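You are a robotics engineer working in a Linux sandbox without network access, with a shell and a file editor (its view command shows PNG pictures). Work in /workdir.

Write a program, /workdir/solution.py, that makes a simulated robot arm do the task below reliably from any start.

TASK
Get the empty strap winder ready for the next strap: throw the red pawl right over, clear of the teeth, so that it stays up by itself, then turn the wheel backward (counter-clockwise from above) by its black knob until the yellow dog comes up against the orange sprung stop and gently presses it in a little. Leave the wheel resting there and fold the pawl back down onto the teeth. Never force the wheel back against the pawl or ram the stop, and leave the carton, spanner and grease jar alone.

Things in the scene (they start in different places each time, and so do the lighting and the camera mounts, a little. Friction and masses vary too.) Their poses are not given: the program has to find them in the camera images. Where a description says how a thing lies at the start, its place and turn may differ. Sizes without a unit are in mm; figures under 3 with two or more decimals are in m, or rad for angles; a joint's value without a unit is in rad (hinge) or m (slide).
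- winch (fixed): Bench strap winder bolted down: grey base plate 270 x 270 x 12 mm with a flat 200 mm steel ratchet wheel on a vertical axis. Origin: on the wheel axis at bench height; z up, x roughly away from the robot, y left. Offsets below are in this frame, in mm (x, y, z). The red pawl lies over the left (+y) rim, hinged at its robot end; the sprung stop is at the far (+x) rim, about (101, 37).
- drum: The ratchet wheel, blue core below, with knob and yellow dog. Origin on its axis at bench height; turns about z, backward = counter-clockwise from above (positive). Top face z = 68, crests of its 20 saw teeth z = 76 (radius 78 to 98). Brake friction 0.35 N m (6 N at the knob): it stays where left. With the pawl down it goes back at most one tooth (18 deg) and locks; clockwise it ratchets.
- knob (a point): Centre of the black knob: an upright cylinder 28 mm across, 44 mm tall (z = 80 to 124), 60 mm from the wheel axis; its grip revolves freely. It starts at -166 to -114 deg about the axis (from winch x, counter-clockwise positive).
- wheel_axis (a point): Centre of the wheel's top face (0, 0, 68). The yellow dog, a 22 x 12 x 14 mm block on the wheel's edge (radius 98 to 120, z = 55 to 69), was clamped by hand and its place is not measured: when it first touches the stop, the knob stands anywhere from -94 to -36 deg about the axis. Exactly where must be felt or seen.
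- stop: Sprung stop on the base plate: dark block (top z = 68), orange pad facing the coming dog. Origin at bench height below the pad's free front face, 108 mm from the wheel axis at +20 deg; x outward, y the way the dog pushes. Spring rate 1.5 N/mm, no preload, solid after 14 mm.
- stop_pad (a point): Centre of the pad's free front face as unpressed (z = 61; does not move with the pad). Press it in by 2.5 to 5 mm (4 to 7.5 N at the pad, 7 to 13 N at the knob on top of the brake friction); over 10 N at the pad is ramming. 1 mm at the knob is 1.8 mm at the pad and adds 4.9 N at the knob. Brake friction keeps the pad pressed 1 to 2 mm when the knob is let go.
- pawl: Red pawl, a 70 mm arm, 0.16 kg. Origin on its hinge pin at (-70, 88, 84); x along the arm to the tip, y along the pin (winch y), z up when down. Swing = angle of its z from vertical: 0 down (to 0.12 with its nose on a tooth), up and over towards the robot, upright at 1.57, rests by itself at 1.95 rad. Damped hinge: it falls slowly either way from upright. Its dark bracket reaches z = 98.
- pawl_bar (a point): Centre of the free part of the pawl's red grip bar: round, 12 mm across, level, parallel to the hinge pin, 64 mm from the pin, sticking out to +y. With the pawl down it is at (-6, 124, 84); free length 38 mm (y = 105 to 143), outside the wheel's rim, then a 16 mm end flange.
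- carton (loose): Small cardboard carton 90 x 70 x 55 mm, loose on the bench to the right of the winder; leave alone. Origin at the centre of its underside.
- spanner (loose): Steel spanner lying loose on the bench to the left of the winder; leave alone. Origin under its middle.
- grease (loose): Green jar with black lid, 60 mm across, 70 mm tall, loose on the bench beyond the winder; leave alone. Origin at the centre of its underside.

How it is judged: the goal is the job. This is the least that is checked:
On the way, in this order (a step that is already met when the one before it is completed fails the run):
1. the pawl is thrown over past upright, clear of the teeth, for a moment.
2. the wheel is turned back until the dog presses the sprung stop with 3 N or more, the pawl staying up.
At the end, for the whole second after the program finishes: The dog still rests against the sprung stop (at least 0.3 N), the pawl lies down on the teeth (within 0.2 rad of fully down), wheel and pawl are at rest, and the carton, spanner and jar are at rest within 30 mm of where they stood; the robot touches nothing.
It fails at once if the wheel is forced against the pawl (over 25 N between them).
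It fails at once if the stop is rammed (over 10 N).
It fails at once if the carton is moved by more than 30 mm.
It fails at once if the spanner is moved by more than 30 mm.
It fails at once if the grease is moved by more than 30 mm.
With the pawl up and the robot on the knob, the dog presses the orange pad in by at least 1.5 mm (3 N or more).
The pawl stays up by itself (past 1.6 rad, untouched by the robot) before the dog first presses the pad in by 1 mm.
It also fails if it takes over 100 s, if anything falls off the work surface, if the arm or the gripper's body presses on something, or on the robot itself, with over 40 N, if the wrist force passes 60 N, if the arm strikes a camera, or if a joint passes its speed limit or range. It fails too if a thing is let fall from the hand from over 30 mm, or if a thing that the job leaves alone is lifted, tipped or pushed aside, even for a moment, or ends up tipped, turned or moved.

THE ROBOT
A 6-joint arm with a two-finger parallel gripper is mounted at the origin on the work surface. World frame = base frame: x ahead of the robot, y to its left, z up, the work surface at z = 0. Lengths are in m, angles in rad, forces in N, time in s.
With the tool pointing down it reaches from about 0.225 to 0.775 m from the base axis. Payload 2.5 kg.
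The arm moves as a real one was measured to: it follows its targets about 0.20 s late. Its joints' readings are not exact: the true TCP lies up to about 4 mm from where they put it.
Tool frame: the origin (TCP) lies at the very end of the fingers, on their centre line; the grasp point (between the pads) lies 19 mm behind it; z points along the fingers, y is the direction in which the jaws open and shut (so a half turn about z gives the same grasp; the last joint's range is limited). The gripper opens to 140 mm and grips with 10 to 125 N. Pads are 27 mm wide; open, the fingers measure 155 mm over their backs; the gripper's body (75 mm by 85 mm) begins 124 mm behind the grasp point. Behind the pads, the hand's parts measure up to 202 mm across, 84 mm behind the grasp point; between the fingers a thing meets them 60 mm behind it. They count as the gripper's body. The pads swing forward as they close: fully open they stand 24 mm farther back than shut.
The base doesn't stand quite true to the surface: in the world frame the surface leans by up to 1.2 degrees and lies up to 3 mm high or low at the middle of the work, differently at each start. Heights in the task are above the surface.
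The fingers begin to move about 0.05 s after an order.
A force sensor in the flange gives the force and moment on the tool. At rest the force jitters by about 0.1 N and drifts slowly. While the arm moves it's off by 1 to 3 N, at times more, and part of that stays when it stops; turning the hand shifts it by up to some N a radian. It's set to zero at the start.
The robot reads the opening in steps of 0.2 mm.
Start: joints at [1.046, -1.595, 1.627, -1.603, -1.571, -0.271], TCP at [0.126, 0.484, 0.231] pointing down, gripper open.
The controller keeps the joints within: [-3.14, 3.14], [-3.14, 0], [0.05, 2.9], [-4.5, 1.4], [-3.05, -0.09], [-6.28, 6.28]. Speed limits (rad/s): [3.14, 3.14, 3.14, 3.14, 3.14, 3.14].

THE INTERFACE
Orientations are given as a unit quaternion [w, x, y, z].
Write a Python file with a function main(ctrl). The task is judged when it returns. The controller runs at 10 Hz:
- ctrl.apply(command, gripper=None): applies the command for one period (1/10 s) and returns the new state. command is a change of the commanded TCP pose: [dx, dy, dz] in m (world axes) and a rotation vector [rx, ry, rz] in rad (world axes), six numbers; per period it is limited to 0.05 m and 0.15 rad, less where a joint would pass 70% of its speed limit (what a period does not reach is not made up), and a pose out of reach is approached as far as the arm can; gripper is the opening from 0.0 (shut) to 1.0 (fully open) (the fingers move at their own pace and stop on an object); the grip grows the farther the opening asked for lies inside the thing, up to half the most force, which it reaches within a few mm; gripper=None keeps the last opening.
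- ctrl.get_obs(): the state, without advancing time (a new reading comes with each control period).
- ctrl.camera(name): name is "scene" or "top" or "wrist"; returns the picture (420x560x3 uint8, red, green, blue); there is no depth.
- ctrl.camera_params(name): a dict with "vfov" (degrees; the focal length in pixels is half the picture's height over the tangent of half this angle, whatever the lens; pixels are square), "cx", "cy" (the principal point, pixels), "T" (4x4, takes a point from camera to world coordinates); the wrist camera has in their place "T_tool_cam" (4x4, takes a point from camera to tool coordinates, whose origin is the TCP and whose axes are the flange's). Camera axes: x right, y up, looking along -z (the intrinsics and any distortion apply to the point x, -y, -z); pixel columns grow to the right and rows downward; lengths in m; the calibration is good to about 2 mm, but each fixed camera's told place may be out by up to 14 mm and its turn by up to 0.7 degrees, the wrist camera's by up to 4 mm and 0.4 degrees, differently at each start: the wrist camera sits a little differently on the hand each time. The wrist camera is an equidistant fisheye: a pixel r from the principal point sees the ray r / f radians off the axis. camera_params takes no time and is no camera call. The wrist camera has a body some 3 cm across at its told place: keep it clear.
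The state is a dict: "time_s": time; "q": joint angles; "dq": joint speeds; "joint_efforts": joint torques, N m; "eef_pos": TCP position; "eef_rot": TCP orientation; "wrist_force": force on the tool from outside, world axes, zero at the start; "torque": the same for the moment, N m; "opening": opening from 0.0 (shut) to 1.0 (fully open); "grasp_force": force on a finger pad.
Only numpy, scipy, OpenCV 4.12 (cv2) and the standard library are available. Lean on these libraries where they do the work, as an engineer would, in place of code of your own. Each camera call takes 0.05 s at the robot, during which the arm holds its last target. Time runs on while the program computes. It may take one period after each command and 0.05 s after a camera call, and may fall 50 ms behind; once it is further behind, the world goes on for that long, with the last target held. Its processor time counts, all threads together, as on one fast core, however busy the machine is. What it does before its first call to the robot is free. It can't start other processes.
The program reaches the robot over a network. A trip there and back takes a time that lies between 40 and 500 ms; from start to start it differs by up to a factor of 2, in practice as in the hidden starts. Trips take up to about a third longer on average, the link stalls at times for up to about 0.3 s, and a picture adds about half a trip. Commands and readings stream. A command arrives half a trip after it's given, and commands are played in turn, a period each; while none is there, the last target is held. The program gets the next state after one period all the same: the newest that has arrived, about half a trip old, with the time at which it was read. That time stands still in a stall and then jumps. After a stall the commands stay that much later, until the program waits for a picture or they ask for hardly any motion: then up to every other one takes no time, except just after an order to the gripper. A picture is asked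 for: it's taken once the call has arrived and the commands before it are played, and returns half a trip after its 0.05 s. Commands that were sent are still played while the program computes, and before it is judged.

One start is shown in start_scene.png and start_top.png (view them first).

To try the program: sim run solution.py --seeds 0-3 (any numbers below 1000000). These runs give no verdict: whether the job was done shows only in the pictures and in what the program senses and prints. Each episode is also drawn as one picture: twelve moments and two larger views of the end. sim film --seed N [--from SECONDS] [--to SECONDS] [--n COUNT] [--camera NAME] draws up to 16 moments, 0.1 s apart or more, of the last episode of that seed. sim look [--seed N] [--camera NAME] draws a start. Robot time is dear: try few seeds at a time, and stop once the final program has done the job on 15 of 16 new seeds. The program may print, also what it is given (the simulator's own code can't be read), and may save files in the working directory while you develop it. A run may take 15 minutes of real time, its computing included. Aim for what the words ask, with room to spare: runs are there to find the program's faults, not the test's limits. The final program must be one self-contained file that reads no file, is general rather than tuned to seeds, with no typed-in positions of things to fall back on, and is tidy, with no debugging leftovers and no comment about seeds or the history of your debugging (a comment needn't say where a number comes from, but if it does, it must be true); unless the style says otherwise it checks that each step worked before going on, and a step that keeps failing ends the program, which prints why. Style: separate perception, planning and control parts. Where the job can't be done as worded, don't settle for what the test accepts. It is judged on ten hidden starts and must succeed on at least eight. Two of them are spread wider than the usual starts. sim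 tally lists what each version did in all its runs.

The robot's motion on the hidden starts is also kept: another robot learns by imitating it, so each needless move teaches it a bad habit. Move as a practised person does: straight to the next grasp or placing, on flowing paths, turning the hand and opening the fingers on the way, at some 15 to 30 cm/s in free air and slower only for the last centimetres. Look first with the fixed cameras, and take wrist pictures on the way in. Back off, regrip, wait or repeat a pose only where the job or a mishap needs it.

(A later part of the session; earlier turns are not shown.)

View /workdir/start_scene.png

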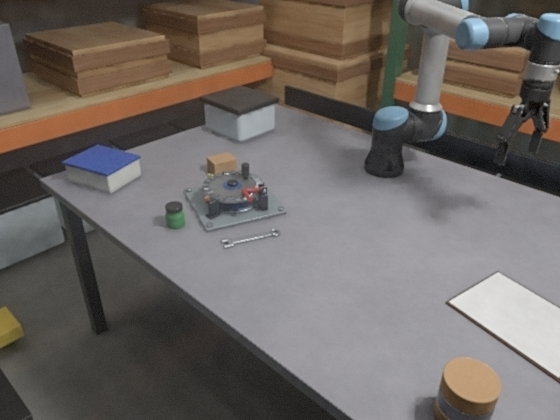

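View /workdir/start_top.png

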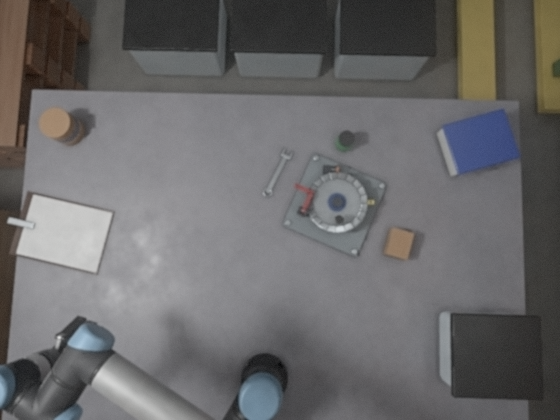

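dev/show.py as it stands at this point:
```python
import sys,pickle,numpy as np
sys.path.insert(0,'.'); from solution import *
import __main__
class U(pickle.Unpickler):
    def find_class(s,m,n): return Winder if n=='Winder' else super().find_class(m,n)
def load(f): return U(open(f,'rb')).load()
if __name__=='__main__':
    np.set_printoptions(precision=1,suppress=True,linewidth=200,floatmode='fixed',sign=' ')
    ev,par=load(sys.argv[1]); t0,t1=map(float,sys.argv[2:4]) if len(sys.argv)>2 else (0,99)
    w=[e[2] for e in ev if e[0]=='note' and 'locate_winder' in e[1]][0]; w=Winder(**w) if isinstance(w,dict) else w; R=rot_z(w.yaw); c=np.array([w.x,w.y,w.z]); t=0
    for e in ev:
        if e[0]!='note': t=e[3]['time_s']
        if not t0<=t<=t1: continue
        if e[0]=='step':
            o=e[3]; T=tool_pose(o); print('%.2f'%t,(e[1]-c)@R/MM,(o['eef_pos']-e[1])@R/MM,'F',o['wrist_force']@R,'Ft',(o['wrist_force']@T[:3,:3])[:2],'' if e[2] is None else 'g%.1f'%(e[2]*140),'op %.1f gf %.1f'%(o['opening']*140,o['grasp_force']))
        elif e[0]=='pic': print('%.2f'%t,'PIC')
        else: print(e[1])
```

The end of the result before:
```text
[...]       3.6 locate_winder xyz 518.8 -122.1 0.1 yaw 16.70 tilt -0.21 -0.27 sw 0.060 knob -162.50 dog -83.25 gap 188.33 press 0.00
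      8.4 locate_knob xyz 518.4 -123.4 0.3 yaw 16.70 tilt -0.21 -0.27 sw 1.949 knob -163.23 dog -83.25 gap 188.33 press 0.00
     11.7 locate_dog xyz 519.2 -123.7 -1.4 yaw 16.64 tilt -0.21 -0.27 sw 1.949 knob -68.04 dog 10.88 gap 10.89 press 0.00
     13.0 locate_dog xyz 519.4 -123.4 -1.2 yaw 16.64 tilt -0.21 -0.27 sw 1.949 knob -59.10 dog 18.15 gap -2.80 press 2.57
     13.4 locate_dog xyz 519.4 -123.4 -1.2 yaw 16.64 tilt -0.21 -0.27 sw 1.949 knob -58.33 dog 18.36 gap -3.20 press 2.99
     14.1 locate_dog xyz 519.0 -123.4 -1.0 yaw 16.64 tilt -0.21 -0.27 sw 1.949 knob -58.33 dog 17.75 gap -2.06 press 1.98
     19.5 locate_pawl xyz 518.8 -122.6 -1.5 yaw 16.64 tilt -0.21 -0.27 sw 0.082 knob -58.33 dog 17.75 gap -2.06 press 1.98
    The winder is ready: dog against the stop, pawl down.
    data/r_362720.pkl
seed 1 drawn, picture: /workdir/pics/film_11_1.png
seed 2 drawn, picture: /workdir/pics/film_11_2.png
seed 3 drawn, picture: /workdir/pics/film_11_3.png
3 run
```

```bash
cd /workdir; python3 dev/show.py data/r_362720.pkl 4.2 18.6
```

```bash
cd /workdir; python3 dev/show.py data/r_384713.pkl 4 17 | cut -c1-130
```

```text
4.26 [ -6.4 123.4  77.0] [-0.2 -4.6 36.1] F [-0.4  0.6 -0.2] Ft [ 0.6 -0.4]  op 42.0 gf 0.0
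4.36 [ -6.4 123.4  71.1] [ 0.0 -2.0 27.5] F [-0.8 -0.2 -0.5] Ft [-0.2 -0.8]  op 42.0 gf 0.0
4.46 [ -6.4 123.4  68.2] [ 0.0 -0.8 18.7] F [-1.3  0.7 -0.2] Ft [ 0.7 -1.3]  op 42.0 gf 0.0
4.56 [ -6.4 123.4  68.2] [ 0.1 -0.3 10.2] F [-0.8  0.9 -0.8] Ft [ 0.8 -0.8]  op 42.0 gf 0.0
4.66 [ -6.4 123.4  68.2] [ 0.0 -0.1  4.6] F [-0.8  0.8 -0.4] Ft [ 0.8 -0.8]  op 42.0 gf 0.0
4.76 [ -6.4 123.4  68.2] [-0.0 -0.0  1.8] F [-0.8  1.0 -0.6] Ft [ 1.0 -0.8]  op 42.0 gf 0.0
4.86 [ -6.4 123.4  68.2] [-0.0 -0.0  0.7] F [-0.8  0.9  0.0] Ft [ 0.9 -0.8] g11.0 op 42.0 gf 0.0
4.96 [ -6.4 123.4  68.2] [ 0.0  0.0  0.3] F [-0.9  0.6 -0.1] Ft [ 0.6 -0.9]  op 34.0 gf 0.0
5.06 [ -6.4 123.4  68.2] [-0.0 -0.0  0.1] F [-6.4  0.3  1.9] Ft [ 0.3 -6.4]  op 11.7 gf 2.8
5.16 [ -6.4 123.4  68.2] [-0.2 -0.1  0.0] F [-3.6  0.9  2.6] Ft [ 0.9 -3.6]  op 11.3 gf 10.1
5.26 [ -6.7 123.4  70.9] [ 0.1 -0.1 -2.6] F [-3.6  1.1  3.0] Ft [ 1.1 -3.6]  op 11.3 gf 10.2
5.36 [ -8.0 123.5  78.8] [  1.3  -0.1 -10.5] F [-2.7  0.6  0.6] Ft [ 0.6 -2.8]  op 11.3 gf 10.0
5.46 [-10.8 123.5  87.9] [  4.0  -0.1 -18.4] F [-0.5 -0.6 -3.4] Ft [-0.6 -0.5]  op 11.3 gf 9.8
5.56 [-15.0 123.6  96.4] [  7.6  -0.1 -22.7] F [ 1.2 -0.5 -3.9] Ft [-0.5  1.2] g13.5 op 11.3 gf 9.8
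5.66 [-20.4 123.6 104.2] [ 11.5  -0.1 -23.7] F [ 1.9  0.6 -1.4] Ft [ 0.6  1.9]  op 13.3 gf 1.4
5.76 [-26.9 123.6 111.2] [ 15.6  -0.2 -22.3] F [ 5.6  1.2  0.2] Ft [ 1.2  5.6]  op 13.5 gf 2.9
5.86 [-34.3 123.7 117.1] [ 19.4  -0.2 -19.9] F [ 9.2  2.0  2.3] Ft [ 2.0  9.2]  op 13.5 gf 4.9
5.96 [-42.5 123.7 121.8] [ 23.0  -0.2 -16.6] F [ 13.9   3.2   6.7] Ft [  3.2  14.0]  op 13.5 gf 7.1
6.06 [-51.4 123.7 125.3] [ 26.2  -0.2 -12.7] F [ 17.5   5.1  13.3] Ft [  5.1  17.6]  op 13.5 gf 9.3
6.16 [-60.6 123.7 127.4] [29.0 -0.2 -8.4] F [ 22.2   7.2  21.5] Ft [  7.1  22.4]  op 13.5 gf 11.5
6.26 [-70.1 123.7 128.2] [31.1 -0.4 -3.7] F [ 15.5   4.3  18.1] Ft [  4.2  15.8]  op 13.5 gf 6.5
6.36 [-79.6 123.7 127.5] [27.9 -0.3 -2.2] F [ 1.3  0.9  1.0] Ft [ 0.9  1.3]  op 13.5 gf 0.9
6.46 [-87.4 123.7 125.8] [26.2 -0.2  1.1] F [ 0.9  0.4  1.0] Ft [ 0.4  0.9]  op 13.5 gf 0.5
6.56 [-90.0 123.7 125.1] [19.5 -0.2  2.5] F [-0.0  0.6  0.7] Ft [ 0.6 -0.0]  op 13.5 gf 0.3
6.66 [-90.0 123.7 127.8] [10.9 -0.2 -0.9] F [-0.6  1.2 -0.0] Ft [ 1.2 -0.6] g56.0 op 13.5 gf 0.2
6.76 [-90.0 123.7 136.0] [ 4.9 -0.1 -9.8] F [-0.5  0.8 -0.5] Ft [ 0.8 -0.5]  op 21.5 gf 0.0
6.86 [-90.0 123.7 149.6] [  1.9  -0.0 -22.7] F [-0.9  0.9 -1.1] Ft [ 0.9 -0.9]  op 46.4 gf 0.0
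6.96 [-89.5 121.7 165.7] [  0.2   2.1 -34.5] F [-0.8  0.9 -1.2] Ft [ 0.9 -0.8]  op 55.9 gf 0.0
7.06 [-87.6 113.5 176.1] [ -2.0  10.1 -36.2] F [-0.5  0.5 -0.9] Ft [ 0.5 -0.5]  op 55.9 gf 0.0
7.16 [-84.1  98.3 181.5] [ -5.3  24.1 -29.0] F [-0.9  1.0 -0.5] Ft [ 1.0 -0.9]  op 55.9 gf 0.0
7.26 [-79.3  77.2 182.0] [ -9.0  40.8 -17.3] F [-1.0  1.3 -0.4] Ft [ 1.3 -1.0]  op 55.9 gf 0.0
7.36 [-74.5  56.2 182.0] [-11.6  52.3  -8.2] F [-1.3  1.6 -0.1] Ft [ 1.7 -1.2]  op 55.9 gf 0.0
7.46 [-69.2  33.3 182.0] [-13.2  60.1  -3.1] F [-1.2  1.5  0.1] Ft [ 1.6 -1.0]  op 55.9 gf 0.0
7.56 [-64.2  11.2 181.9] [-14.0  63.5  -0.9] F [-0.8  0.6 -0.4] Ft [ 0.8 -0.7]  op 55.9 gf 0.0
7.66 [-60.4  -5.3 179.8] [-12.9  59.3   2.1] F [-2.1  0.8 -0.4] Ft [ 1.4 -1.8]  op 55.9 gf 0.0
7.76 [-58.1 -15.4 174.5] [-10.3  47.7   7.6] F [-1.9  0.7 -0.0] Ft [ 1.3 -1.5]  op 55.9 gf 0.0
7.86 [-57.5 -17.6 165.9] [-6.4 30.4 15.3] F [-2.0 -0.2  0.2] Ft [ 0.7 -1.9]  op 55.9 gf 0.0
7.96 [-57.5 -17.6 157.7] [-3.2 15.4 20.3] F [-1.7  0.1  0.4] Ft [ 0.8 -1.5]  op 55.9 gf 0.0
8.06 [-57.5 -17.6 155.0] [-1.3  6.5 17.2] F [-1.3 -0.0  0.1] Ft [ 0.6 -1.2]  op 55.9 gf 0.0
8.16 [-57.5 -17.6 155.0] [-0.5  2.5 10.0] F [-1.6  0.4 -0.7] Ft [ 1.1 -1.3]  op 55.9 gf 0.0
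8.37 PIC
   seen {'hub': 0.83, 'pawl': 0.49, 'knob': 0.91}
  8.4 locate_knob xyz 518.4 -123.4 0.3 yaw 16.70 tilt -0.21 -0.27 sw 1.949 knob -163.23 dog -83.25 gap 188.33 press 0.00
8.47 [-57.7 -17.7 152.5] [ 0.1  0.2  3.2] F [-1.7  0.7 -0.1] Ft [ 1.4 -1.2]  op 55.9 gf 0.0
8.57 [-58.0 -17.8 144.8] [  0.5   0.3  10.3] F [-1.6  0.8 -0.2] Ft [ 1.5 -1.0]  op 55.9 gf 0.0
8.67 [-58.4 -18.0 132.1] [  0.8   0.2  21.4] F [-1.6  0.9  0.6] Ft [ 1.5 -1.0]  op 55.9 gf 0.0
8.77 [-58.5 -18.0 116.4] [  0.8   0.1  32.6] F [-1.6  1.1  0.5] Ft [ 1.7 -1.0]  op 55.9 gf 0.0
8.87 [-58.5 -18.0 104.8] [ 0.6 -0.1 35.5] F [-2.1  0.7  0.1] Ft [ 1.6 -1.6]  op 55.9 gf 0.0
8.97 [-58.5 -18.0  98.1] [ 0.4 -0.2 29.9] F [-0.9  0.3 -0.6] Ft [ 0.7 -0.7]  op 55.9 gf 0.0
9.07 [-58.5 -18.0  92.6] [ 0.2 -0.1 23.0] F [-1.1  1.2 -0.5] Ft [ 1.6 -0.4]  op 55.9 gf 0.0
9.17 [-58.5 -18.0  90.1] [ 0.1 -0.1 15.8] F [-1.3  0.8 -0.1] Ft [ 1.3 -0.8]  op 55.9 gf 0.0
9.27 [-58.5 -18.0  90.1] [ 0.1 -0.0  8.6] F [-1.9  0.9 -0.5] Ft [ 1.7 -1.3]  op 55.9 gf 0.0
9.37 [-58.5 -18.0  90.1] [-0.0  0.0  3.8] F [-1.9  0.9 -0.5] Ft [ 1.7 -1.3]  op 55.9 gf 0.0
9.47 [-58.5 -18.0  90.1] [-0.0  0.0  1.5] F [-1.8  0.7 -0.1] Ft [ 1.5 -1.3] g26.0 op 55.9 gf 0.0
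9.57 [-58.5 -18.0  90.1] [ 0.0  0.0  0.6] F [-1.5  0.6  0.2] Ft [ 1.2 -1.1]  op 46.2 gf 0.0
9.67 [-58.5 -18.0  90.1] [-0.5 -0.4  0.3] F [-9.2  2.3  9.9] Ft [ 6.2 -7.1]  op 27.1 gf 22.1
9.77 [-57.6 -20.7  90.1] [-1.4  2.3  0.4] F [-8.9  1.3  8.6] Ft [ 5.3 -7.3]  op 26.9 gf 23.8
9.87 [-54.5 -27.9  90.1] [-4.4  9.5  0.3] F [-10.1   3.2   9.8] Ft [ 7.5 -7.5]  op 26.9 gf 23.8
9.97 [-50.1 -35.3  90.2] [-8.6 16.0  0.2] F [-12.6   7.0  13.1] Ft [12.0 -8.0]  op 26.9 gf 24.1
10.07 [-44.5 -42.1  90.2] [-12.6  18.8   0.2] F [-12.6   6.5  11.2] Ft [11.5 -8.2]  op 26.9 gf 24.1
10.17 [-38.1 -47.9  90.3] [-16.0  18.7   0.2] F [-12.1   4.4  10.2] Ft [ 9.5 -8.7]  op 26.9 gf 24.0
10.27 [-30.9 -52.8  90.3] [-18.7  16.8   0.3] F [-10.8   2.9  10.0] Ft [ 7.6 -8.3]  op 26.9 gf 23.9
10.37 [-23.1 -56.5  90.4] [-20.8  14.3   0.4] F [-9.9  4.5 10.0] Ft [ 8.5 -6.7]  op 26.9 gf 23.9
10.47 [-14.8 -59.1  90.4] [-22.6  11.4   0.5] F [-8.4  5.0 11.4] Ft [ 8.3 -5.1]  op 26.9 gf 23.9
10.57 [ -6.2 -60.5  90.5] [-23.9   8.1   0.6] F [-7.2  6.8 13.2] Ft [ 9.3 -3.3]  op 26.9 gf 24.0
10.67 [  2.5 -60.6  90.5] [-24.6   4.8   0.8] F [-7.2  8.1 15.4] Ft [10.5 -2.7]  op 26.9 gf 24.1
10.77 [ 11.1 -59.5  90.5] [-25.0   1.3   0.9] F [-7.6 10.5 18.1] Ft [12.8 -1.9]  op 26.9 gf 24.3
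10.87 [ 18.7 -57.4  90.5] [-24.0  -1.8   1.0] F [-8.8 12.6 21.2] Ft [15.2 -2.0]  op 26.9 gf 24.5
10.97 [ 21.3 -56.4  90.5] [-18.1  -2.7   1.1] F [-10.3  14.9  24.6] Ft [18.0 -2.3]  op 26.9 gf 24.7
11.07 [ 21.3 -56.4  90.5] [-10.2  -1.6   1.3] F [-11.1  17.6  27.3] Ft [20.8 -1.7]  op 26.9 gf 25.0
11.17 [ 21.3 -56.4  90.5] [-4.5 -0.0  1.5] F [-13.0  20.6  31.3] Ft [24.3 -2.0]  op 26.9 gf 25.3
11.27 [ 21.3 -56.4  90.5] [-1.7  0.9  1.5] F [-16.0  22.0  33.2] Ft [27.0 -4.0]  op 26.9 gf 25.4
11.37 [ 21.3 -56.4  90.5] [-0.8  1.2  1.5] F [-17.2  22.5  34.4] Ft [28.0 -4.9]  op 26.9 gf 25.6
11.47 [ 21.3 -56.4  90.5] [-0.4  1.4  1.5] F [-18.0  22.8  34.2] Ft [28.6 -5.4]  op 26.9 gf 25.6
11.68 PIC
   seen {'hub': 1.0, 'pad': 0.83, 'dog': 0.71}
 11.7 locate_dog xyz 519.2 -123.7 -1.4 yaw 16.64 tilt -0.21 -0.27 sw 1.949 knob -68.04 dog 10.88 gap 10.89 press 0.00
11.78 [ 22.4 -55.9  90.5] [-1.3  1.0  1.5] F [-18.2  22.8  34.4] Ft [28.7 -5.6]  op 26.9 gf 25.7
11.88 [ 23.7 -55.4  90.5] [-2.5  0.4  1.5] F [-18.8  22.6  34.6] Ft [28.8 -6.2]  op 26.9 gf 25.7
11.97 [ 25.0 -54.8  90.5] [-3.3  0.0  1.5] F [-19.0  22.7  34.6] Ft [29.0 -6.4]  op 26.9 gf 25.8
12.07 [ 26.2 -54.2  90.5] [-3.6 -0.2  1.6] F [-19.3  22.5  35.0] Ft [28.9 -6.8]  op 26.9 gf 25.8
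12.18 [ 27.4 -53.5  90.5] [-3.8 -0.4  1.6] F [-19.5  22.8  36.0] Ft [29.3 -6.8]  op 26.9 gf 25.9
12.28 [ 28.7 -52.8  90.5] [-3.9 -0.5  1.6] F [-20.3  22.8  36.3] Ft [29.6 -7.5]  op 26.9 gf 25.9
12.38 [ 29.7 -52.2  90.5] [-3.7 -0.5  1.6] F [-21.3  22.8  36.8] Ft [30.1 -8.4]  op 26.9 gf 26.0
12.47 [ 29.7 -52.2  90.5] [-2.6  0.1  1.6] F [-23.1  22.2  37.3] Ft [ 30.4 -10.2]  op 26.9 gf 26.2
12.57 [ 29.7 -52.2  90.5] [-1.9  0.5  1.6] F [-26.0  21.4  38.6] Ft [ 31.0 -13.2]  op 26.9 gf 26.6
12.68 [ 29.7 -52.2  90.5] [-1.5  0.7  1.6] F [-27.6  20.8  38.8] Ft [ 31.2 -14.9]  op 26.9 gf 26.8
12.78 [ 29.7 -52.2  90.5] [-1.4  0.8  1.6] F [-28.3  20.6  39.1] Ft [ 31.4 -15.7]  op 26.9 gf 26.9
12.97 PIC
   seen {'hub': 1.0, 'pad': 0.83, 'dog': 0.75}
 13.0 locate_dog xyz 519.4 -123.4 -1.2 yaw 16.64 tilt -0.21 -0.27 sw 1.949 knob -59.10 dog 18.15 gap -2.80 press 2.57
13.07 [ 30.4 -51.8  90.5] [-2.0  0.4  1.6] F [-29.1  20.6  39.0] Ft [ 31.7 -16.5]  op 26.9 gf 27.0
13.18 [ 30.4 -51.8  90.5] [-2.0  0.4  1.6] F [-29.0  20.5  39.4] Ft [ 31.6 -16.4]  op 26.9 gf 27.0
13.38 PIC
   seen {'hub': 1.0, 'pad': 0.83, 'dog': 0.75}
 13.4 locate_dog xyz 519.4 -123.4 -1.2 yaw 16.64 tilt -0.21 -0.27 sw 1.949 knob -58.33 dog 18.36 gap -3.20 press 2.99
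13.48 [ 30.4 -51.8  90.5] [-1.6  0.7  1.6] F [-30.6  19.8  39.9] Ft [ 31.7 -18.2] g28.5 op 26.9 gf 27.3
13.58 [ 30.4 -51.8  90.5] [-0.8 -0.7  1.5] F [-10.3  -3.3   9.1] Ft [  1.7 -10.7] g30.0 op 28.5 gf 4.7
13.68 [ 30.4 -51.8  90.5] [-0.3 -0.7  0.7] F [-5.1 -1.5  4.2] Ft [ 1.0 -5.2] g31.5 op 30.0 gf 2.1
13.78 [ 30.4 -51.8  90.5] [-0.1 -0.3  0.3] F [-4.0 -0.6  2.4] Ft [ 1.3 -3.8] g33.5 op 31.4 gf 1.3
13.88 [ 30.4 -51.8  90.5] [-0.0 -0.1  0.1] F [-1.7  1.0 -0.3] Ft [ 1.7 -1.0] g44.0 op 33.4 gf 0.0
14.08 PIC
   seen {'hub': 1.0, 'pad': 0.86, 'dog': 0.74}
 14.1 locate_dog xyz 519.0 -123.4 -1.0 yaw 16.64 tilt -0.21 -0.27 sw 1.949 knob -58.33 dog 17.75 gap -2.06 press 1.98
14.18 [ 30.4 -51.8  93.6] [ 0.0 -0.0 -3.0] F [-2.1  1.0  0.0] Ft [ 1.8 -1.4] g42.0 op 44.0 gf 0.0
14.28 [ 30.4 -51.8 102.4] [ -0.0   0.0 -11.7] F [-1.6  0.8 -0.3] Ft [ 1.5 -1.1]  op 42.2 gf 0.0
14.38 [ 30.4 -51.8 117.2] [ -0.0   0.0 -25.1] F [-1.6  0.8 -0.7] Ft [ 1.4 -1.1]  op 42.0 gf 0.0
14.48 [ 30.4 -51.8 137.8] [ -0.1   0.1 -41.0] F [-1.6  1.0 -1.6] Ft [ 1.6 -0.9]  op 42.0 gf 0.0
14.58 [ 29.6 -50.7 158.5] [  0.8  -1.1 -51.9] F [-1.6  0.5 -1.1] Ft [ 1.2 -1.2]  op 42.0 gf 0.0
14.68 [ 25.2 -44.6 172.3] [  5.3  -7.3 -50.6] F [-1.9  0.6 -0.9] Ft [ 1.4 -1.4]  op 42.0 gf 0.0
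14.78 [ 17.1 -33.2 179.6] [ 13.1 -18.2 -39.6] F [-1.4 -0.1 -0.4] Ft [ 0.6 -1.3]  op 42.0 gf 0.0
14.88 [  5.0 -16.4 180.9] [ 23.0 -32.1 -24.1] F [-1.8  0.3  0.5] Ft [ 1.0 -1.5]  op 42.0 gf 0.0
14.98 [ -9.9   4.6 180.9] [ 32.8 -45.7 -11.8] F [-1.0 -0.2  0.4] Ft [ 0.3 -0.9]  op 42.0 gf 0.0
15.08 [-25.1  25.8 180.9] [ 39.3 -54.9  -4.6] F [-1.5 -0.5  0.3] Ft [ 0.1 -1.6]  op 42.0 gf 0.0
15.18 [-41.3  48.4 180.9] [ 43.6 -60.7  -1.4] F [-0.5  0.6  0.7] Ft [ 0.8 -0.3]  op 42.0 gf 0.0
15.28 [-57.4  71.0 180.9] [ 46.0 -63.9   0.0] F [-1.7  0.1 -0.4] Ft [ 0.5 -1.6]  op 42.0 gf 0.0
15.38 [-72.4  92.0 180.9] [ 45.9 -63.7   0.6] F [ 0.1  0.6 -0.2] Ft [ 0.6  0.2]  op 42.0 gf 0.0
15.48 [-83.9 108.1 178.5] [ 41.8 -57.8   3.4] F [-0.5  0.5  0.1] Ft [ 0.5 -0.5]  op 42.0 gf 0.0
15.58 [-91.1 118.1 170.1] [ 33.6 -46.3  11.7] F [-1.1  1.8 -0.4] Ft [ 1.8 -1.0]  op 42.0 gf 0.0
15.68 [-94.1 122.3 155.7] [ 23.0 -31.5  24.8] F [-0.6  1.1  0.0] Ft [ 1.1 -0.5]  op 42.0 gf 0.0
15.78 [-94.2 122.5 140.6] [ 12.7 -17.2  35.2] F [-1.0  0.9  0.4] Ft [ 0.9 -1.0]  op 42.0 gf 0.0
15.88 [-94.2 122.5 131.3] [ 6.0 -7.9 35.0] F [-1.3  0.9  0.1] Ft [ 0.9 -1.3]  op 42.0 gf 0.0
15.98 [-94.2 122.5 125.4] [ 2.5 -3.2 28.3] F [-0.9 -0.2 -0.5] Ft [-0.2 -0.9]  op 42.0 gf 0.0
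16.08 [-94.2 122.5 122.4] [ 1.0 -1.3 19.5] F [-1.1  1.0 -1.5] Ft [ 1.0 -1.1]  op 42.0 gf 0.0
16.18 [-94.2 122.5 122.4] [ 0.4 -0.5 10.6] F [-0.7  0.0 -0.5] Ft [ 0.0 -0.7]  op 42.0 gf 0.0
16.28 [-94.2 122.5 122.4] [ 0.1 -0.1  4.8] F [-0.6  0.3 -0.1] Ft [ 0.3 -0.6]  op 42.0 gf 0.0
16.38 [-94.2 122.5 122.4] [ 0.0 -0.1  1.9] F [-0.8  0.4 -0.3] Ft [ 0.4 -0.8]  op 42.0 gf 0.0
16.48 [-94.2 122.5 122.4] [ 0.0 -0.0  0.7] F [-0.7  0.5 -0.1] Ft [ 0.5 -0.7] g11.0 op 42.0 gf 0.0
16.58 [-94.2 122.5 122.4] [ 0.0  0.0  0.3] F [-1.1  0.7 -0.3] Ft [ 0.7 -1.1]  op 34.0 gf 0.0
16.68 [-94.2 122.5 122.4] [-0.1 -0.0  0.1] F [ 0.4  0.8  0.4] Ft [ 0.8  0.4]  op 11.7 gf 2.1
16.78 [-94.2 122.5 122.4] [-0.0 -0.1  0.1] F [-2.0  1.2  1.9] Ft [ 1.2 -2.0]  op 11.3 gf 10.1
16.88 [-91.6 122.5 123.4] [-2.6 -0.0 -0.9] F [-2.3  1.2  2.1] Ft [ 1.2 -2.3]  op 11.3 gf 10.1
16.98 [-83.8 122.5 125.7] [-10.4  -0.0  -3.1] F [-2.8  1.1  2.3] Ft [ 1.1 -2.8]  op 11.3 gf 10.1
17.08 [-74.2 122.5 127.0] [-18.8   0.0  -4.0] F [-4.6  1.5  3.2] Ft [ 1.5 -4.6]  op 11.3 gf 10.2
17.18 [-64.6 122.5 126.8] [-24.4  -0.0  -2.5] F [-4.9  2.0  3.3] Ft [ 2.0 -4.9]  op 11.3 gf 10.3
17.28 [-55.1 122.5 125.2] [-26.8  -0.1   0.5] F [-4.7  1.4  3.1] Ft [ 1.4 -4.7]  op 11.3 gf 10.4
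17.38 [-45.9 122.4 122.2] [-27.4  -0.1   4.3] F [-4.2  1.2  2.9] Ft [ 1.2 -4.2]  op 11.3 gf 10.4
17.48 [-37.3 122.4 117.9] [-26.7  -0.2   8.2] F [-3.1  1.0  2.2] Ft [ 1.0 -3.1]  op 11.3 gf 10.3
17.58 [-29.4 122.4 112.3] [-25.4  -0.1  12.1] F [-2.8  1.0  2.1] Ft [ 1.0 -2.8]  op 11.3 gf 10.3
17.68 [-22.5 122.3 105.6] [-23.3  -0.1  15.7] F [-2.0  0.7  2.4] Ft [ 0.7 -2.0]  op 11.3 gf 10.3
17.78 [-16.7 122.3  97.9] [-20.7  -0.1  19.0] F [-2.0  0.9  1.5] Ft [ 0.9 -2.0]  op 11.3 gf 10.3
17.88 [-12.0 122.3  89.5] [-17.6  -0.1  21.8] F [-2.2  0.6  1.1] Ft [ 0.6 -2.2]  op 11.3 gf 10.3
17.98 [ -9.2 122.2  81.8] [-13.7  -0.1  22.8] F [-1.9  0.2  1.3] Ft [ 0.2 -1.9]  op 11.3 gf 10.3
18.08 [ -8.4 122.2  79.1] [-8.8 -0.1 17.9] F [-1.8  0.5  1.4] Ft [ 0.5 -1.8]  op 11.3 gf 10.4
18.18 [ -8.4 122.2  79.1] [-4.6 -0.1 10.2] F [-1.3 -0.7  0.7] Ft [-0.7 -1.3]  op 11.3 gf 10.4
18.28 [ -8.4 122.2  79.1] [-2.1 -0.1  4.6] F [-1.2 -0.3  0.7] Ft [-0.3 -1.2]  op 11.3 gf 10.4
18.38 [ -8.4 122.2  79.1] [-1.0 -0.1  1.8] F [-2.0 -0.8  0.6] Ft [-0.8 -2.0] g44.0 op 11.3 gf 10.3
18.48 [ -8.4 122.2  81.5] [-0.4 -0.1 -1.7] F [-0.5  0.5 -0.3] Ft [ 0.5 -0.5]  op 19.3 gf 0.0
18.58 [ -8.4 122.2  88.5] [-0.1 -0.0 -9.0] F [-0.7  0.1 -0.5] Ft [ 0.1 -0.7]  op 42.8 gf 0.0
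```

```text
4.06 [ -6.1 122.8  70.1] [-0.1  0.1  1.2] F [ 6.5  2.2 -0.1] Ft [ 2.2  6.5] g11.0 op 42.0 gf 0.0
4.16 [ -6.1 122.8  70.1] [-0.0  0.0  0.5] F [ 6.2  2.3 -0.1] Ft [ 2.3  6.2]  op 25.9 gf 0.0
4.26 [ -6.1 122.8  70.1] [ 0.1  0.0  0.3] F [ 6.5  2.5  1.1] Ft [ 2.5  6.5]  op 11.3 gf 10.4
4.36 [ -6.4 122.8  72.7] [ 0.4 -0.0 -2.5] F [ 6.6  2.9  1.8] Ft [ 2.9  6.6]  op 11.3 gf 10.7
4.46 [ -7.8 122.8  80.5] [  1.7   0.1 -10.0] F [ 7.4  2.1 -1.2] Ft [ 2.1  7.4]  op 11.3 gf 10.5
4.56 [-10.7 122.8  89.4] [  4.3   0.1 -17.0] F [ 9.6  1.6 -3.0] Ft [ 1.6  9.6]  op 11.3 gf 10.5
4.66 [-14.8 122.8  97.9] [  7.7   0.1 -20.3] F [10.9  1.3 -2.7] Ft [  1.3  10.9] g13.5 op 11.3 gf 10.4
4.76 [-20.2 122.7 105.6] [ 10.9   0.0 -20.7] F [10.3  1.6 -0.7] Ft [  1.6  10.3]  op 13.5 gf 2.0
4.86 [-26.7 122.7 112.5] [ 14.5  -0.0 -19.3] F [ 13.6   2.4   1.0] Ft [  2.4  13.6]  op 13.5 gf 3.4
4.96 [-34.1 122.7 118.3] [ 17.8  -0.1 -16.9] F [ 15.8   3.1   3.5] Ft [  3.1  15.8]  op 13.5 gf 5.0
5.06 [-42.3 122.7 123.0] [ 20.9  -0.1 -13.9] F [ 19.6   4.4   7.9] Ft [  4.4  19.7]  op 13.5 gf 6.7
5.16 [-51.1 122.7 126.5] [ 23.6  -0.2 -10.4] F [ 22.7   5.0  13.8] Ft [  5.0  22.8]  op 13.5 gf 8.4
5.26 [-60.3 122.7 128.6] [25.8 -0.3 -6.5] F [ 19.9   4.1  12.3] Ft [  4.1  20.1]  op 13.5 gf 5.4
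5.36 [-69.7 122.7 129.3] [24.1 -0.2 -5.0] F [ 7.9  1.8  1.3] Ft [ 1.8  7.9]  op 13.5 gf 0.9
5.46 [-79.1 122.7 128.7] [24.4 -0.2 -1.8] F [ 7.7  2.1  0.9] Ft [ 2.1  7.7]  op 13.5 gf 0.6
5.56 [-86.8 122.7 127.1] [22.9 -0.2  1.3] F [ 7.7  1.5  1.0] Ft [ 1.5  7.7]  op 13.5 gf 0.4
5.66 [-89.4 122.7 126.3] [16.3 -0.2  2.3] F [ 6.9  2.2  0.5] Ft [ 2.2  6.9]  op 13.5 gf 0.3
5.76 [-89.4 122.7 129.3] [ 8.4 -0.1 -1.5] F [ 6.3  2.3 -0.0] Ft [ 2.3  6.3] g56.0 op 13.5 gf 0.1
5.86 [-89.4 122.7 138.1] [  3.5   0.0 -10.8] F [ 6.0  2.0 -0.4] Ft [ 2.0  6.0]  op 29.7 gf 0.0
5.96 [-89.4 122.7 152.9] [  1.3   0.0 -23.6] F [ 6.0  2.5 -0.9] Ft [ 2.5  6.0]  op 54.1 gf 0.0
6.06 [-88.6 119.5 168.6] [ -0.4   3.2 -33.1] F [ 6.2  1.7 -0.8] Ft [ 1.7  6.2]  op 55.9 gf 0.0
6.16 [-86.1 109.5 178.0] [ -2.9  12.7 -31.6] F [ 6.5  2.2 -1.1] Ft [ 2.2  6.6]  op 55.9 gf 0.0
6.26 [-81.7  91.6 181.9] [ -6.6  27.9 -22.5] F [ 6.5  3.2  0.3] Ft [ 3.1  6.5]  op 55.9 gf 0.0
6.36 [-76.2  69.4 182.0] [-10.2  42.7 -11.7] F [ 6.4  3.6  0.1] Ft [ 3.4  6.5]  op 55.9 gf 0.0
6.46 [-71.0  48.6 182.0] [-11.9  50.3  -4.7] F [ 6.2  3.4 -0.1] Ft [ 2.9  6.4]  op 55.9 gf 0.0
6.56 [-65.5  26.1 182.0] [-13.0  54.7  -1.6] F [ 7.0  3.8  0.3] Ft [ 2.6  7.5]  op 55.9 gf 0.0
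6.66 [-59.6   2.1 182.0] [-13.9  58.7  -0.3] F [ 6.1  3.9 -0.3] Ft [ 2.2  6.9]  op 55.9 gf 0.0
6.76 [-55.0 -16.3 180.4] [-13.1  55.5   1.8] F [ 7.1  4.2  0.5] Ft [ 1.4  8.1]  op 55.9 gf 0.0
6.86 [-52.1 -28.0 175.4] [-10.5  45.0   6.8] F [ 8.3  4.7 -0.1] Ft [ 0.7  9.5]  op 55.9 gf 0.0
6.96 [-51.4 -31.1 166.8] [-6.5 28.3 14.0] F [ 7.5  5.4  0.5] Ft [ 1.3  9.1]  op 55.9 gf 0.0
7.06 [-51.4 -31.1 158.0] [-3.1 13.7 19.1] F [ 7.5  4.1  0.1] Ft [-0.1  8.6]  op 55.9 gf 0.0
7.16 [-51.4 -31.1 155.0] [-1.3  5.6 15.6] F [ 7.9  5.2 -0.1] Ft [ 0.5  9.5]  op 55.9 gf 0.0
7.26 [-51.4 -31.1 155.0] [-0.6  2.2  8.4] F [ 7.3  4.8 -0.5] Ft [ 0.5  8.7]  op 55.9 gf 0.0
7.42 PIC
   seen {'hub': 0.89, 'pawl': 0.48, 'knob': 0.94}
  7.4 locate_knob xyz 588.1 203.4 1.6 yaw 49.53 tilt 0.04 0.12 sw 1.936 knob -150.68 dog -72.75 gap 168.53 press 0.00
7.53 [-51.5 -30.9 152.5] [ 0.1 -0.0  3.2] F [ 7.3  5.4 -0.1] Ft [ 1.0  9.1]  op 55.9 gf 0.0
7.62 [-51.9 -30.3 145.0] [ 0.5 -0.8 10.0] F [ 7.7  5.3  0.2] Ft [ 0.7  9.3]  op 55.9 gf 0.0
7.72 [-52.2 -29.7 132.3] [ 0.8 -1.3 20.5] F [ 7.6  4.8  0.7] Ft [ 0.3  9.0]  op 55.9 gf 0.0
7.83 [-52.4 -29.5 116.6] [ 0.8 -1.2 30.7] F [ 7.7  5.7  1.4] Ft [ 1.0  9.6]  op 55.9 gf 0.0
7.92 [-52.4 -29.5 105.2] [ 0.6 -0.8 32.5] F [ 7.0  5.0  1.0] Ft [ 0.8  8.5]  op 55.9 gf 0.0
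8.03 [-52.4 -29.5  98.5] [ 0.3 -0.5 26.6] F [ 7.8  5.8  0.2] Ft [ 1.1  9.7]  op 55.9 gf 0.0
8.12 [-52.4 -29.5  93.0] [ 0.2 -0.2 20.3] F [ 7.8  4.6 -0.3] Ft [ 0.0  9.1]  op 55.9 gf 0.0
8.22 [-52.4 -29.5  90.5] [ 0.1 -0.1 13.7] F [ 7.4  5.4 -0.2] Ft [ 0.9  9.1]  op 55.9 gf 0.0
8.32 [-52.4 -29.5  90.5] [ 0.0  0.0  7.1] F [ 7.6  5.2 -0.1] Ft [ 0.7  9.2]  op 55.9 gf 0.0
8.43 [-52.4 -29.5  90.5] [ 0.0  0.0  3.0] F [ 7.3  5.1 -0.3] Ft [ 0.7  8.9]  op 55.9 gf 0.0
8.53 [-52.4 -29.5  90.5] [-0.0  0.0  1.1] F [ 7.5  5.2 -0.1] Ft [ 0.7  9.1] g26.0 op 55.9 gf 0.0
8.62 [-52.4 -29.5  90.5] [-0.0 -0.0  0.4] F [ 7.5  4.8  0.1] Ft [ 0.4  8.9]  op 39.8 gf 0.0
8.72 [-52.4 -29.5  90.5] [-0.1 -0.1  0.3] F [ 5.6  6.2  4.1] Ft [ 2.5  8.0]  op 26.9 gf 23.7
8.82 [-51.0 -31.8  90.5] [-1.4  2.2  0.3] F [ 5.2  6.5  4.8] Ft [ 3.0  7.7]  op 26.9 gf 23.8
8.93 [-46.6 -37.9  90.4] [-5.8  8.3  0.3] F [  2.1  10.2   7.8] Ft [ 7.7  6.9]  op 26.9 gf 24.0
9.03 [-40.8 -44.1  90.4] [-10.8  13.0   0.3] F [-0.8 11.4  8.3] Ft [ 10.2   5.0]  op 26.9 gf 24.1
9.12 [-34.1 -49.5  90.4] [-14.5  14.2   0.2] F [-1.0 10.0  6.2] Ft [ 9.1  4.2]  op 26.9 gf 23.9
9.22 [-26.8 -53.8  90.4] [-17.3  13.2   0.2] F [-0.1  8.0  4.8] Ft [ 7.0  3.9]  op 26.9 gf 23.8
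9.32 [-19.0 -57.0  90.4] [-19.4  11.0   0.1] F [-0.4  7.6  3.7] Ft [ 6.8  3.6]  op 26.9 gf 23.7
9.43 [-10.7 -59.1  90.4] [-20.9   8.4   0.1] F [-0.1  7.1  2.5] Ft [ 6.1  3.5]  op 26.9 gf 23.7
9.53 [ -2.3 -60.0  90.4] [-22.0   5.4  -0.0] F [-0.1  6.7  1.8] Ft [ 5.9  3.3]  op 26.9 gf 23.7
9.62 [  6.2 -59.7  90.4] [-22.6   2.4  -0.1] F [-0.1  5.8  1.9] Ft [ 5.1  2.8]  op 26.9 gf 23.6
9.72 [ 14.6 -58.3  90.3] [-22.7  -0.7  -0.1] F [ 0.1  5.1  0.7] Ft [ 4.4  2.6]  op 26.9 gf 23.6
9.82 [ 21.8 -55.9  90.3] [-21.6  -3.5  -0.2] F [ 0.4  4.9  0.6] Ft [ 4.0  2.8]  op 26.9 gf 23.6
9.93 [ 24.3 -54.9  90.3] [-15.9  -3.9  -0.2] F [ 0.5  4.7 -0.2] Ft [ 3.8  2.8]  op 26.9 gf 23.6
10.03 [ 24.3 -54.9  90.3] [-8.6 -2.4 -0.2] F [ 2.8  5.4  0.3] Ft [ 3.2  5.1]  op 26.9 gf 23.6
10.12 [ 24.3 -54.9  90.3] [-3.9 -0.9 -0.2] F [ 2.8  6.8  1.5] Ft [ 4.5  5.9]  op 26.9 gf 23.7
10.22 [ 24.3 -54.9  90.3] [-2.0 -0.2 -0.2] F [ 0.9  7.3  1.8] Ft [ 5.9  4.4]  op 26.9 gf 23.8
10.32 [ 24.3 -54.9  90.3] [-1.2  0.1 -0.2] F [ 0.1  7.5  2.2] Ft [ 6.4  3.9]  op 26.9 gf 23.8
10.43 [ 24.3 -54.9  90.3] [-1.0  0.1 -0.2] F [-0.1  7.7  2.3] Ft [ 6.7  3.8]  op 26.9 gf 23.8
10.59 PIC
   seen {'hub': 1.0, 'pad': 0.91, 'dog': 0.77}
 10.6 locate_dog xyz 588.3 203.1 1.3 yaw 49.51 tilt 0.04 0.12 sw 1.936 knob -66.02 dog 10.96 gap 10.74 press 0.00
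10.69 [ 25.4 -54.4  90.3] [-1.9 -0.3 -0.2] F [-0.3  7.7  2.2] Ft [ 6.8  3.6]  op 26.9 gf 23.8
10.79 [ 26.6 -53.8  90.3] [-3.1 -0.9 -0.2] F [-0.9  7.5  2.5] Ft [ 7.0  3.0]  op 26.9 gf 23.8
10.89 [ 27.9 -53.2  90.3] [-3.7 -1.2 -0.2] F [-0.7  7.6  2.2] Ft [ 6.9  3.3]  op 26.9 gf 23.8
10.99 [ 29.1 -52.5  90.3] [-4.0 -1.4 -0.3] F [-0.5  7.2  2.0] Ft [ 6.5  3.2]  op 26.9 gf 23.8
11.09 [ 30.3 -51.9  90.3] [-4.0 -1.6 -0.2] F [-0.9  7.3  2.0] Ft [ 6.8  2.9]  op 26.9 gf 23.8
11.19 [ 31.5 -51.1  90.3] [-4.0 -1.6 -0.2] F [-0.7  7.3  2.1] Ft [ 6.7  3.1]  op 26.9 gf 23.8
11.29 [ 32.5 -50.5  90.3] [-3.9 -1.7 -0.3] F [-0.9  6.7  1.9] Ft [ 6.2  2.6]  op 26.9 gf 23.8
11.39 [ 32.5 -50.5  90.3] [-2.9 -1.1 -0.2] F [-3.8  5.5  2.7] Ft [ 6.7 -0.5]  op 26.9 gf 24.0
11.49 [ 32.5 -50.5  90.3] [-2.3 -0.8 -0.3] F [-6.1  4.9  3.2] Ft [ 7.3 -2.7]  op 26.9 gf 24.1
11.59 [ 32.5 -50.5  90.3] [-2.0 -0.6 -0.3] F [-7.6  4.6  3.7] Ft [ 7.8 -4.3]  op 26.9 gf 24.1
11.77 PIC
   seen {'hub': 1.0, 'pad': 0.92, 'dog': 0.77}
 11.8 locate_dog xyz 588.3 203.4 1.5 yaw 49.51 tilt 0.04 0.12 sw 1.936 knob -57.16 dog 18.16 gap -2.82 press 2.82
11.87 [ 32.5 -50.5  90.3] [-1.9 -0.5 -0.3] F [-8.1  4.5  3.6] Ft [ 8.0 -4.7] g28.5 op 26.9 gf 24.2
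11.97 [ 32.5 -50.5  90.3] [-1.3 -0.7 -0.3] F [-1.6 -0.0 -1.6] Ft [ 0.8 -1.4] g30.0 op 28.5 gf 4.9
12.07 [ 32.5 -50.5  90.3] [-0.9 -0.5 -0.4] F [ 1.9  1.3 -2.5] Ft [ 0.2  2.2] g31.5 op 30.0 gf 3.0
12.17 [ 32.5 -50.5  90.3] [-0.4 -0.2 -0.2] F [ 4.9  3.1 -2.5] Ft [ 0.2  5.8] g33.5 op 31.4 gf 1.4
12.27 [ 32.5 -50.5  90.3] [-0.0 -0.1 -0.0] F [ 7.4  4.9 -0.2] Ft [ 0.5  8.9] g44.0 op 33.4 gf 0.0
12.43 PIC
   seen {'hub': 1.0, 'pad': 0.97, 'dog': 0.79}
 12.4 locate_dog xyz 588.2 203.1 1.4 yaw 49.51 tilt 0.04 0.12 sw 1.936 knob -57.16 dog 17.78 gap -2.12 press 2.03
12.53 [ 32.5 -50.5  93.1] [-0.0  0.0 -2.8] F [ 7.1  4.9 -0.1] Ft [ 0.6  8.6] g42.0 op 44.0 gf 0.0
12.63 [ 32.5 -50.5 101.3] [ -0.1   0.0 -10.6] F [ 7.2  5.0  0.2] Ft [ 0.7  8.8]  op 42.0 gf 0.0
12.73 [ 32.5 -50.5 114.9] [ -0.1   0.0 -22.1] F [ 7.1  5.0 -0.2] Ft [ 0.7  8.7]  op 42.0 gf 0.0
12.83 [ 32.5 -50.5 134.1] [ -0.1   0.1 -35.3] F [ 7.6  4.7 -0.9] Ft [ 0.2  9.0]  op 42.0 gf 0.0
12.93 [ 32.2 -50.1 155.1] [  0.2  -0.4 -45.8] F [ 8.1  4.9 -0.6] Ft [ 0.1  9.4]  op 42.0 gf 0.0
13.03 [ 29.0 -45.7 170.2] [  3.6  -4.9 -45.4] F [ 7.5  5.2 -0.2] Ft [ 0.7  9.1]  op 42.0 gf 0.0
13.13 [ 22.3 -36.6 179.2] [  9.9 -13.4 -36.3] F [ 8.3  4.9  0.9] Ft [ 0.0  9.6]  op 42.0 gf 0.0
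13.23 [ 11.8 -22.1 182.4] [ 18.2 -24.9 -23.2] F [ 8.5  3.9  0.4] Ft [-0.9  9.3]  op 42.0 gf 0.0
13.33 [ -1.8  -3.5 182.4] [ 26.6 -36.5 -11.5] F [ 8.4  3.8  0.3] Ft [-0.7  9.2]  op 42.0 gf 0.0
13.43 [-15.1  14.6 182.4] [ 31.5 -43.1  -4.5] F [ 7.8  4.1  0.4] Ft [ 0.3  8.8]  op 42.0 gf 0.0
13.53 [-29.0  33.7 182.4] [ 34.3 -46.7  -1.4] F [ 7.5  4.0 -0.0] Ft [ 1.0  8.4]  op 42.0 gf 0.0
13.63 [-44.7  55.2 182.4] [ 37.4 -51.0  -0.1] F [ 7.2  2.8 -0.2] Ft [ 0.6  7.7]  op 42.0 gf 0.0
13.73 [-60.5  76.8 182.4] [ 39.6 -53.9   0.4] F [ 7.3  2.6 -0.0] Ft [ 1.2  7.7]  op 42.0 gf 0.0
13.83 [-74.6  96.1 182.3] [ 39.1 -53.0   0.8] F [ 7.0  1.5 -0.8] Ft [ 0.8  7.1]  op 42.0 gf 0.0
13.93 [-85.2 110.6 178.8] [ 34.6 -46.7   4.4] F [ 6.5  2.5  0.1] Ft [ 2.2  6.7]  op 42.0 gf 0.0
14.03 [-91.4 119.2 170.0] [ 26.6 -35.8  12.8] F [ 6.1  2.3  0.2] Ft [ 2.2  6.1]  op 42.0 gf 0.0
14.13 [-93.9 122.5 155.7] [ 17.2 -23.0  24.4] F [ 6.0  2.5  0.5] Ft [ 2.5  6.0]  op 42.0 gf 0.0
14.23 [-93.9 122.6 141.9] [  8.8 -11.6  31.5] F [ 5.6  2.7  1.6] Ft [ 2.7  5.6]  op 42.0 gf 0.0
14.33 [-93.9 122.6 133.5] [ 3.9 -5.0 29.0] F [ 5.5  2.5  0.8] Ft [ 2.5  5.5]  op 42.0 gf 0.0
14.43 [-93.9 122.6 127.9] [ 1.6 -2.0 22.5] F [ 6.3  2.6 -0.5] Ft [ 2.6  6.3]  op 42.0 gf 0.0
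14.53 [-93.9 122.6 125.1] [ 0.6 -0.7 15.1] F [ 6.3  2.5 -0.4] Ft [ 2.5  6.3]  op 42.0 gf 0.0
14.63 [-93.9 122.6 125.1] [ 0.2 -0.3  7.8] F [ 6.3  2.0 -0.2] Ft [ 2.0  6.3]  op 42.0 gf 0.0
14.73 [-93.9 122.6 125.1] [ 0.0 -0.0  3.3] F [ 6.2  2.3 -0.1] Ft [ 2.3  6.2]  op 42.0 gf 0.0
14.83 [-93.9 122.6 125.1] [-0.0  0.0  1.2] F [ 6.4  2.1  0.1] Ft [ 2.1  6.4] g11.0 op 42.0 gf 0.0
14.93 [-93.9 122.6 125.1] [-0.0 -0.0  0.5] F [ 6.3  2.5  0.2] Ft [ 2.5  6.3]  op 25.9 gf 0.0
15.03 [-93.9 122.6 125.1] [ 0.8 -0.0  0.4] F [13.1  1.7 -1.4] Ft [  1.8  13.1]  op 11.3 gf 10.0
15.13 [-91.3 122.5 126.1] [-1.9 -0.0 -0.6] F [ 12.8   2.1   0.1] Ft [  2.1  12.8]  op 11.3 gf 10.4
15.23 [-83.4 122.5 128.3] [-9.6 -0.0 -2.8] F [ 9.4  2.2 -0.3] Ft [ 2.2  9.4]  op 11.3 gf 10.4
15.33 [-73.8 122.5 129.6] [-17.9   0.0  -3.7] F [ 0.8  3.2  3.7] Ft [ 3.2  0.8]  op 11.3 gf 10.9
15.43 [-64.2 122.5 129.4] [-22.3  -0.1  -1.9] F [ 1.6  3.3  4.4] Ft [ 3.3  1.6]  op 11.3 gf 10.9
15.53 [-54.7 122.5 127.7] [-24.0  -0.1   1.0] F [ 2.9  3.4  3.0] Ft [ 3.4  2.9]  op 11.3 gf 10.9
15.63 [-45.5 122.5 124.7] [-24.3  -0.2   4.4] F [ 3.1  2.6  2.4] Ft [ 2.6  3.1]  op 11.3 gf 10.9
15.73 [-37.0 122.5 120.3] [-23.6  -0.2   7.9] F [ 4.4  2.6  1.8] Ft [ 2.6  4.4]  op 11.3 gf 10.9
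15.83 [-29.1 122.5 114.7] [-22.3  -0.3  11.3] F [ 4.2  1.9  1.9] Ft [ 1.9  4.2]  op 11.3 gf 10.9
15.93 [-22.2 122.6 108.0] [-20.4  -0.3  14.5] F [ 4.7  2.0  2.2] Ft [ 2.0  4.7]  op 11.3 gf 11.0
16.03 [-16.4 122.6 100.3] [-18.0  -0.3  17.3] F [ 4.2  2.2  1.6] Ft [ 2.2  4.2]  op 11.3 gf 11.0
16.13 [-11.8 122.6  91.8] [-15.2  -0.3  19.8] F [ 4.5  2.3  1.1] Ft [ 2.3  4.5]  op 11.3 gf 11.1
16.23 [ -9.0 122.6  84.1] [-11.6  -0.3  20.4] F [ 5.3  2.4  1.4] Ft [ 2.4  5.3]  op 11.3 gf 11.2
16.33 [ -8.2 122.6  81.5] [-7.2 -0.2 15.3] F [ 5.3  1.9  1.6] Ft [ 1.9  5.3]  op 11.3 gf 11.3
16.43 [ -8.2 122.6  81.5] [-3.6 -0.1  8.0] F [ 5.3  1.8  0.9] Ft [ 1.8  5.3]  op 11.3 gf 11.5
16.53 [ -8.2 122.6  81.5] [-1.7 -0.1  3.4] F [ 4.6  1.9  0.3] Ft [ 1.9  4.6]  op 11.3 gf 11.5
16.63 [ -8.2 122.6  81.5] [-0.9 -0.1  1.2] F [ 4.5  1.7  0.2] Ft [ 1.7  4.5] g44.0 op 11.3 gf 11.5
16.73 [ -8.2 122.6  83.8] [-0.3  0.0 -1.9] F [ 6.1  2.2  0.3] Ft [ 2.2  6.1]  op 27.5 gf 0.0
16.83 [ -8.2 122.6  90.7] [-0.2  0.0 -8.8] F [ 6.0  2.2 -0.3] Ft [ 2.2  6.0]  op 43.8 gf 0.0
16.93 [ -8.2 122.6 102.2] [ -0.1   0.0 -18.6] F [ 6.3  2.1 -0.4] Ft [ 2.1  6.3]  op 44.0 gf 0.0
```

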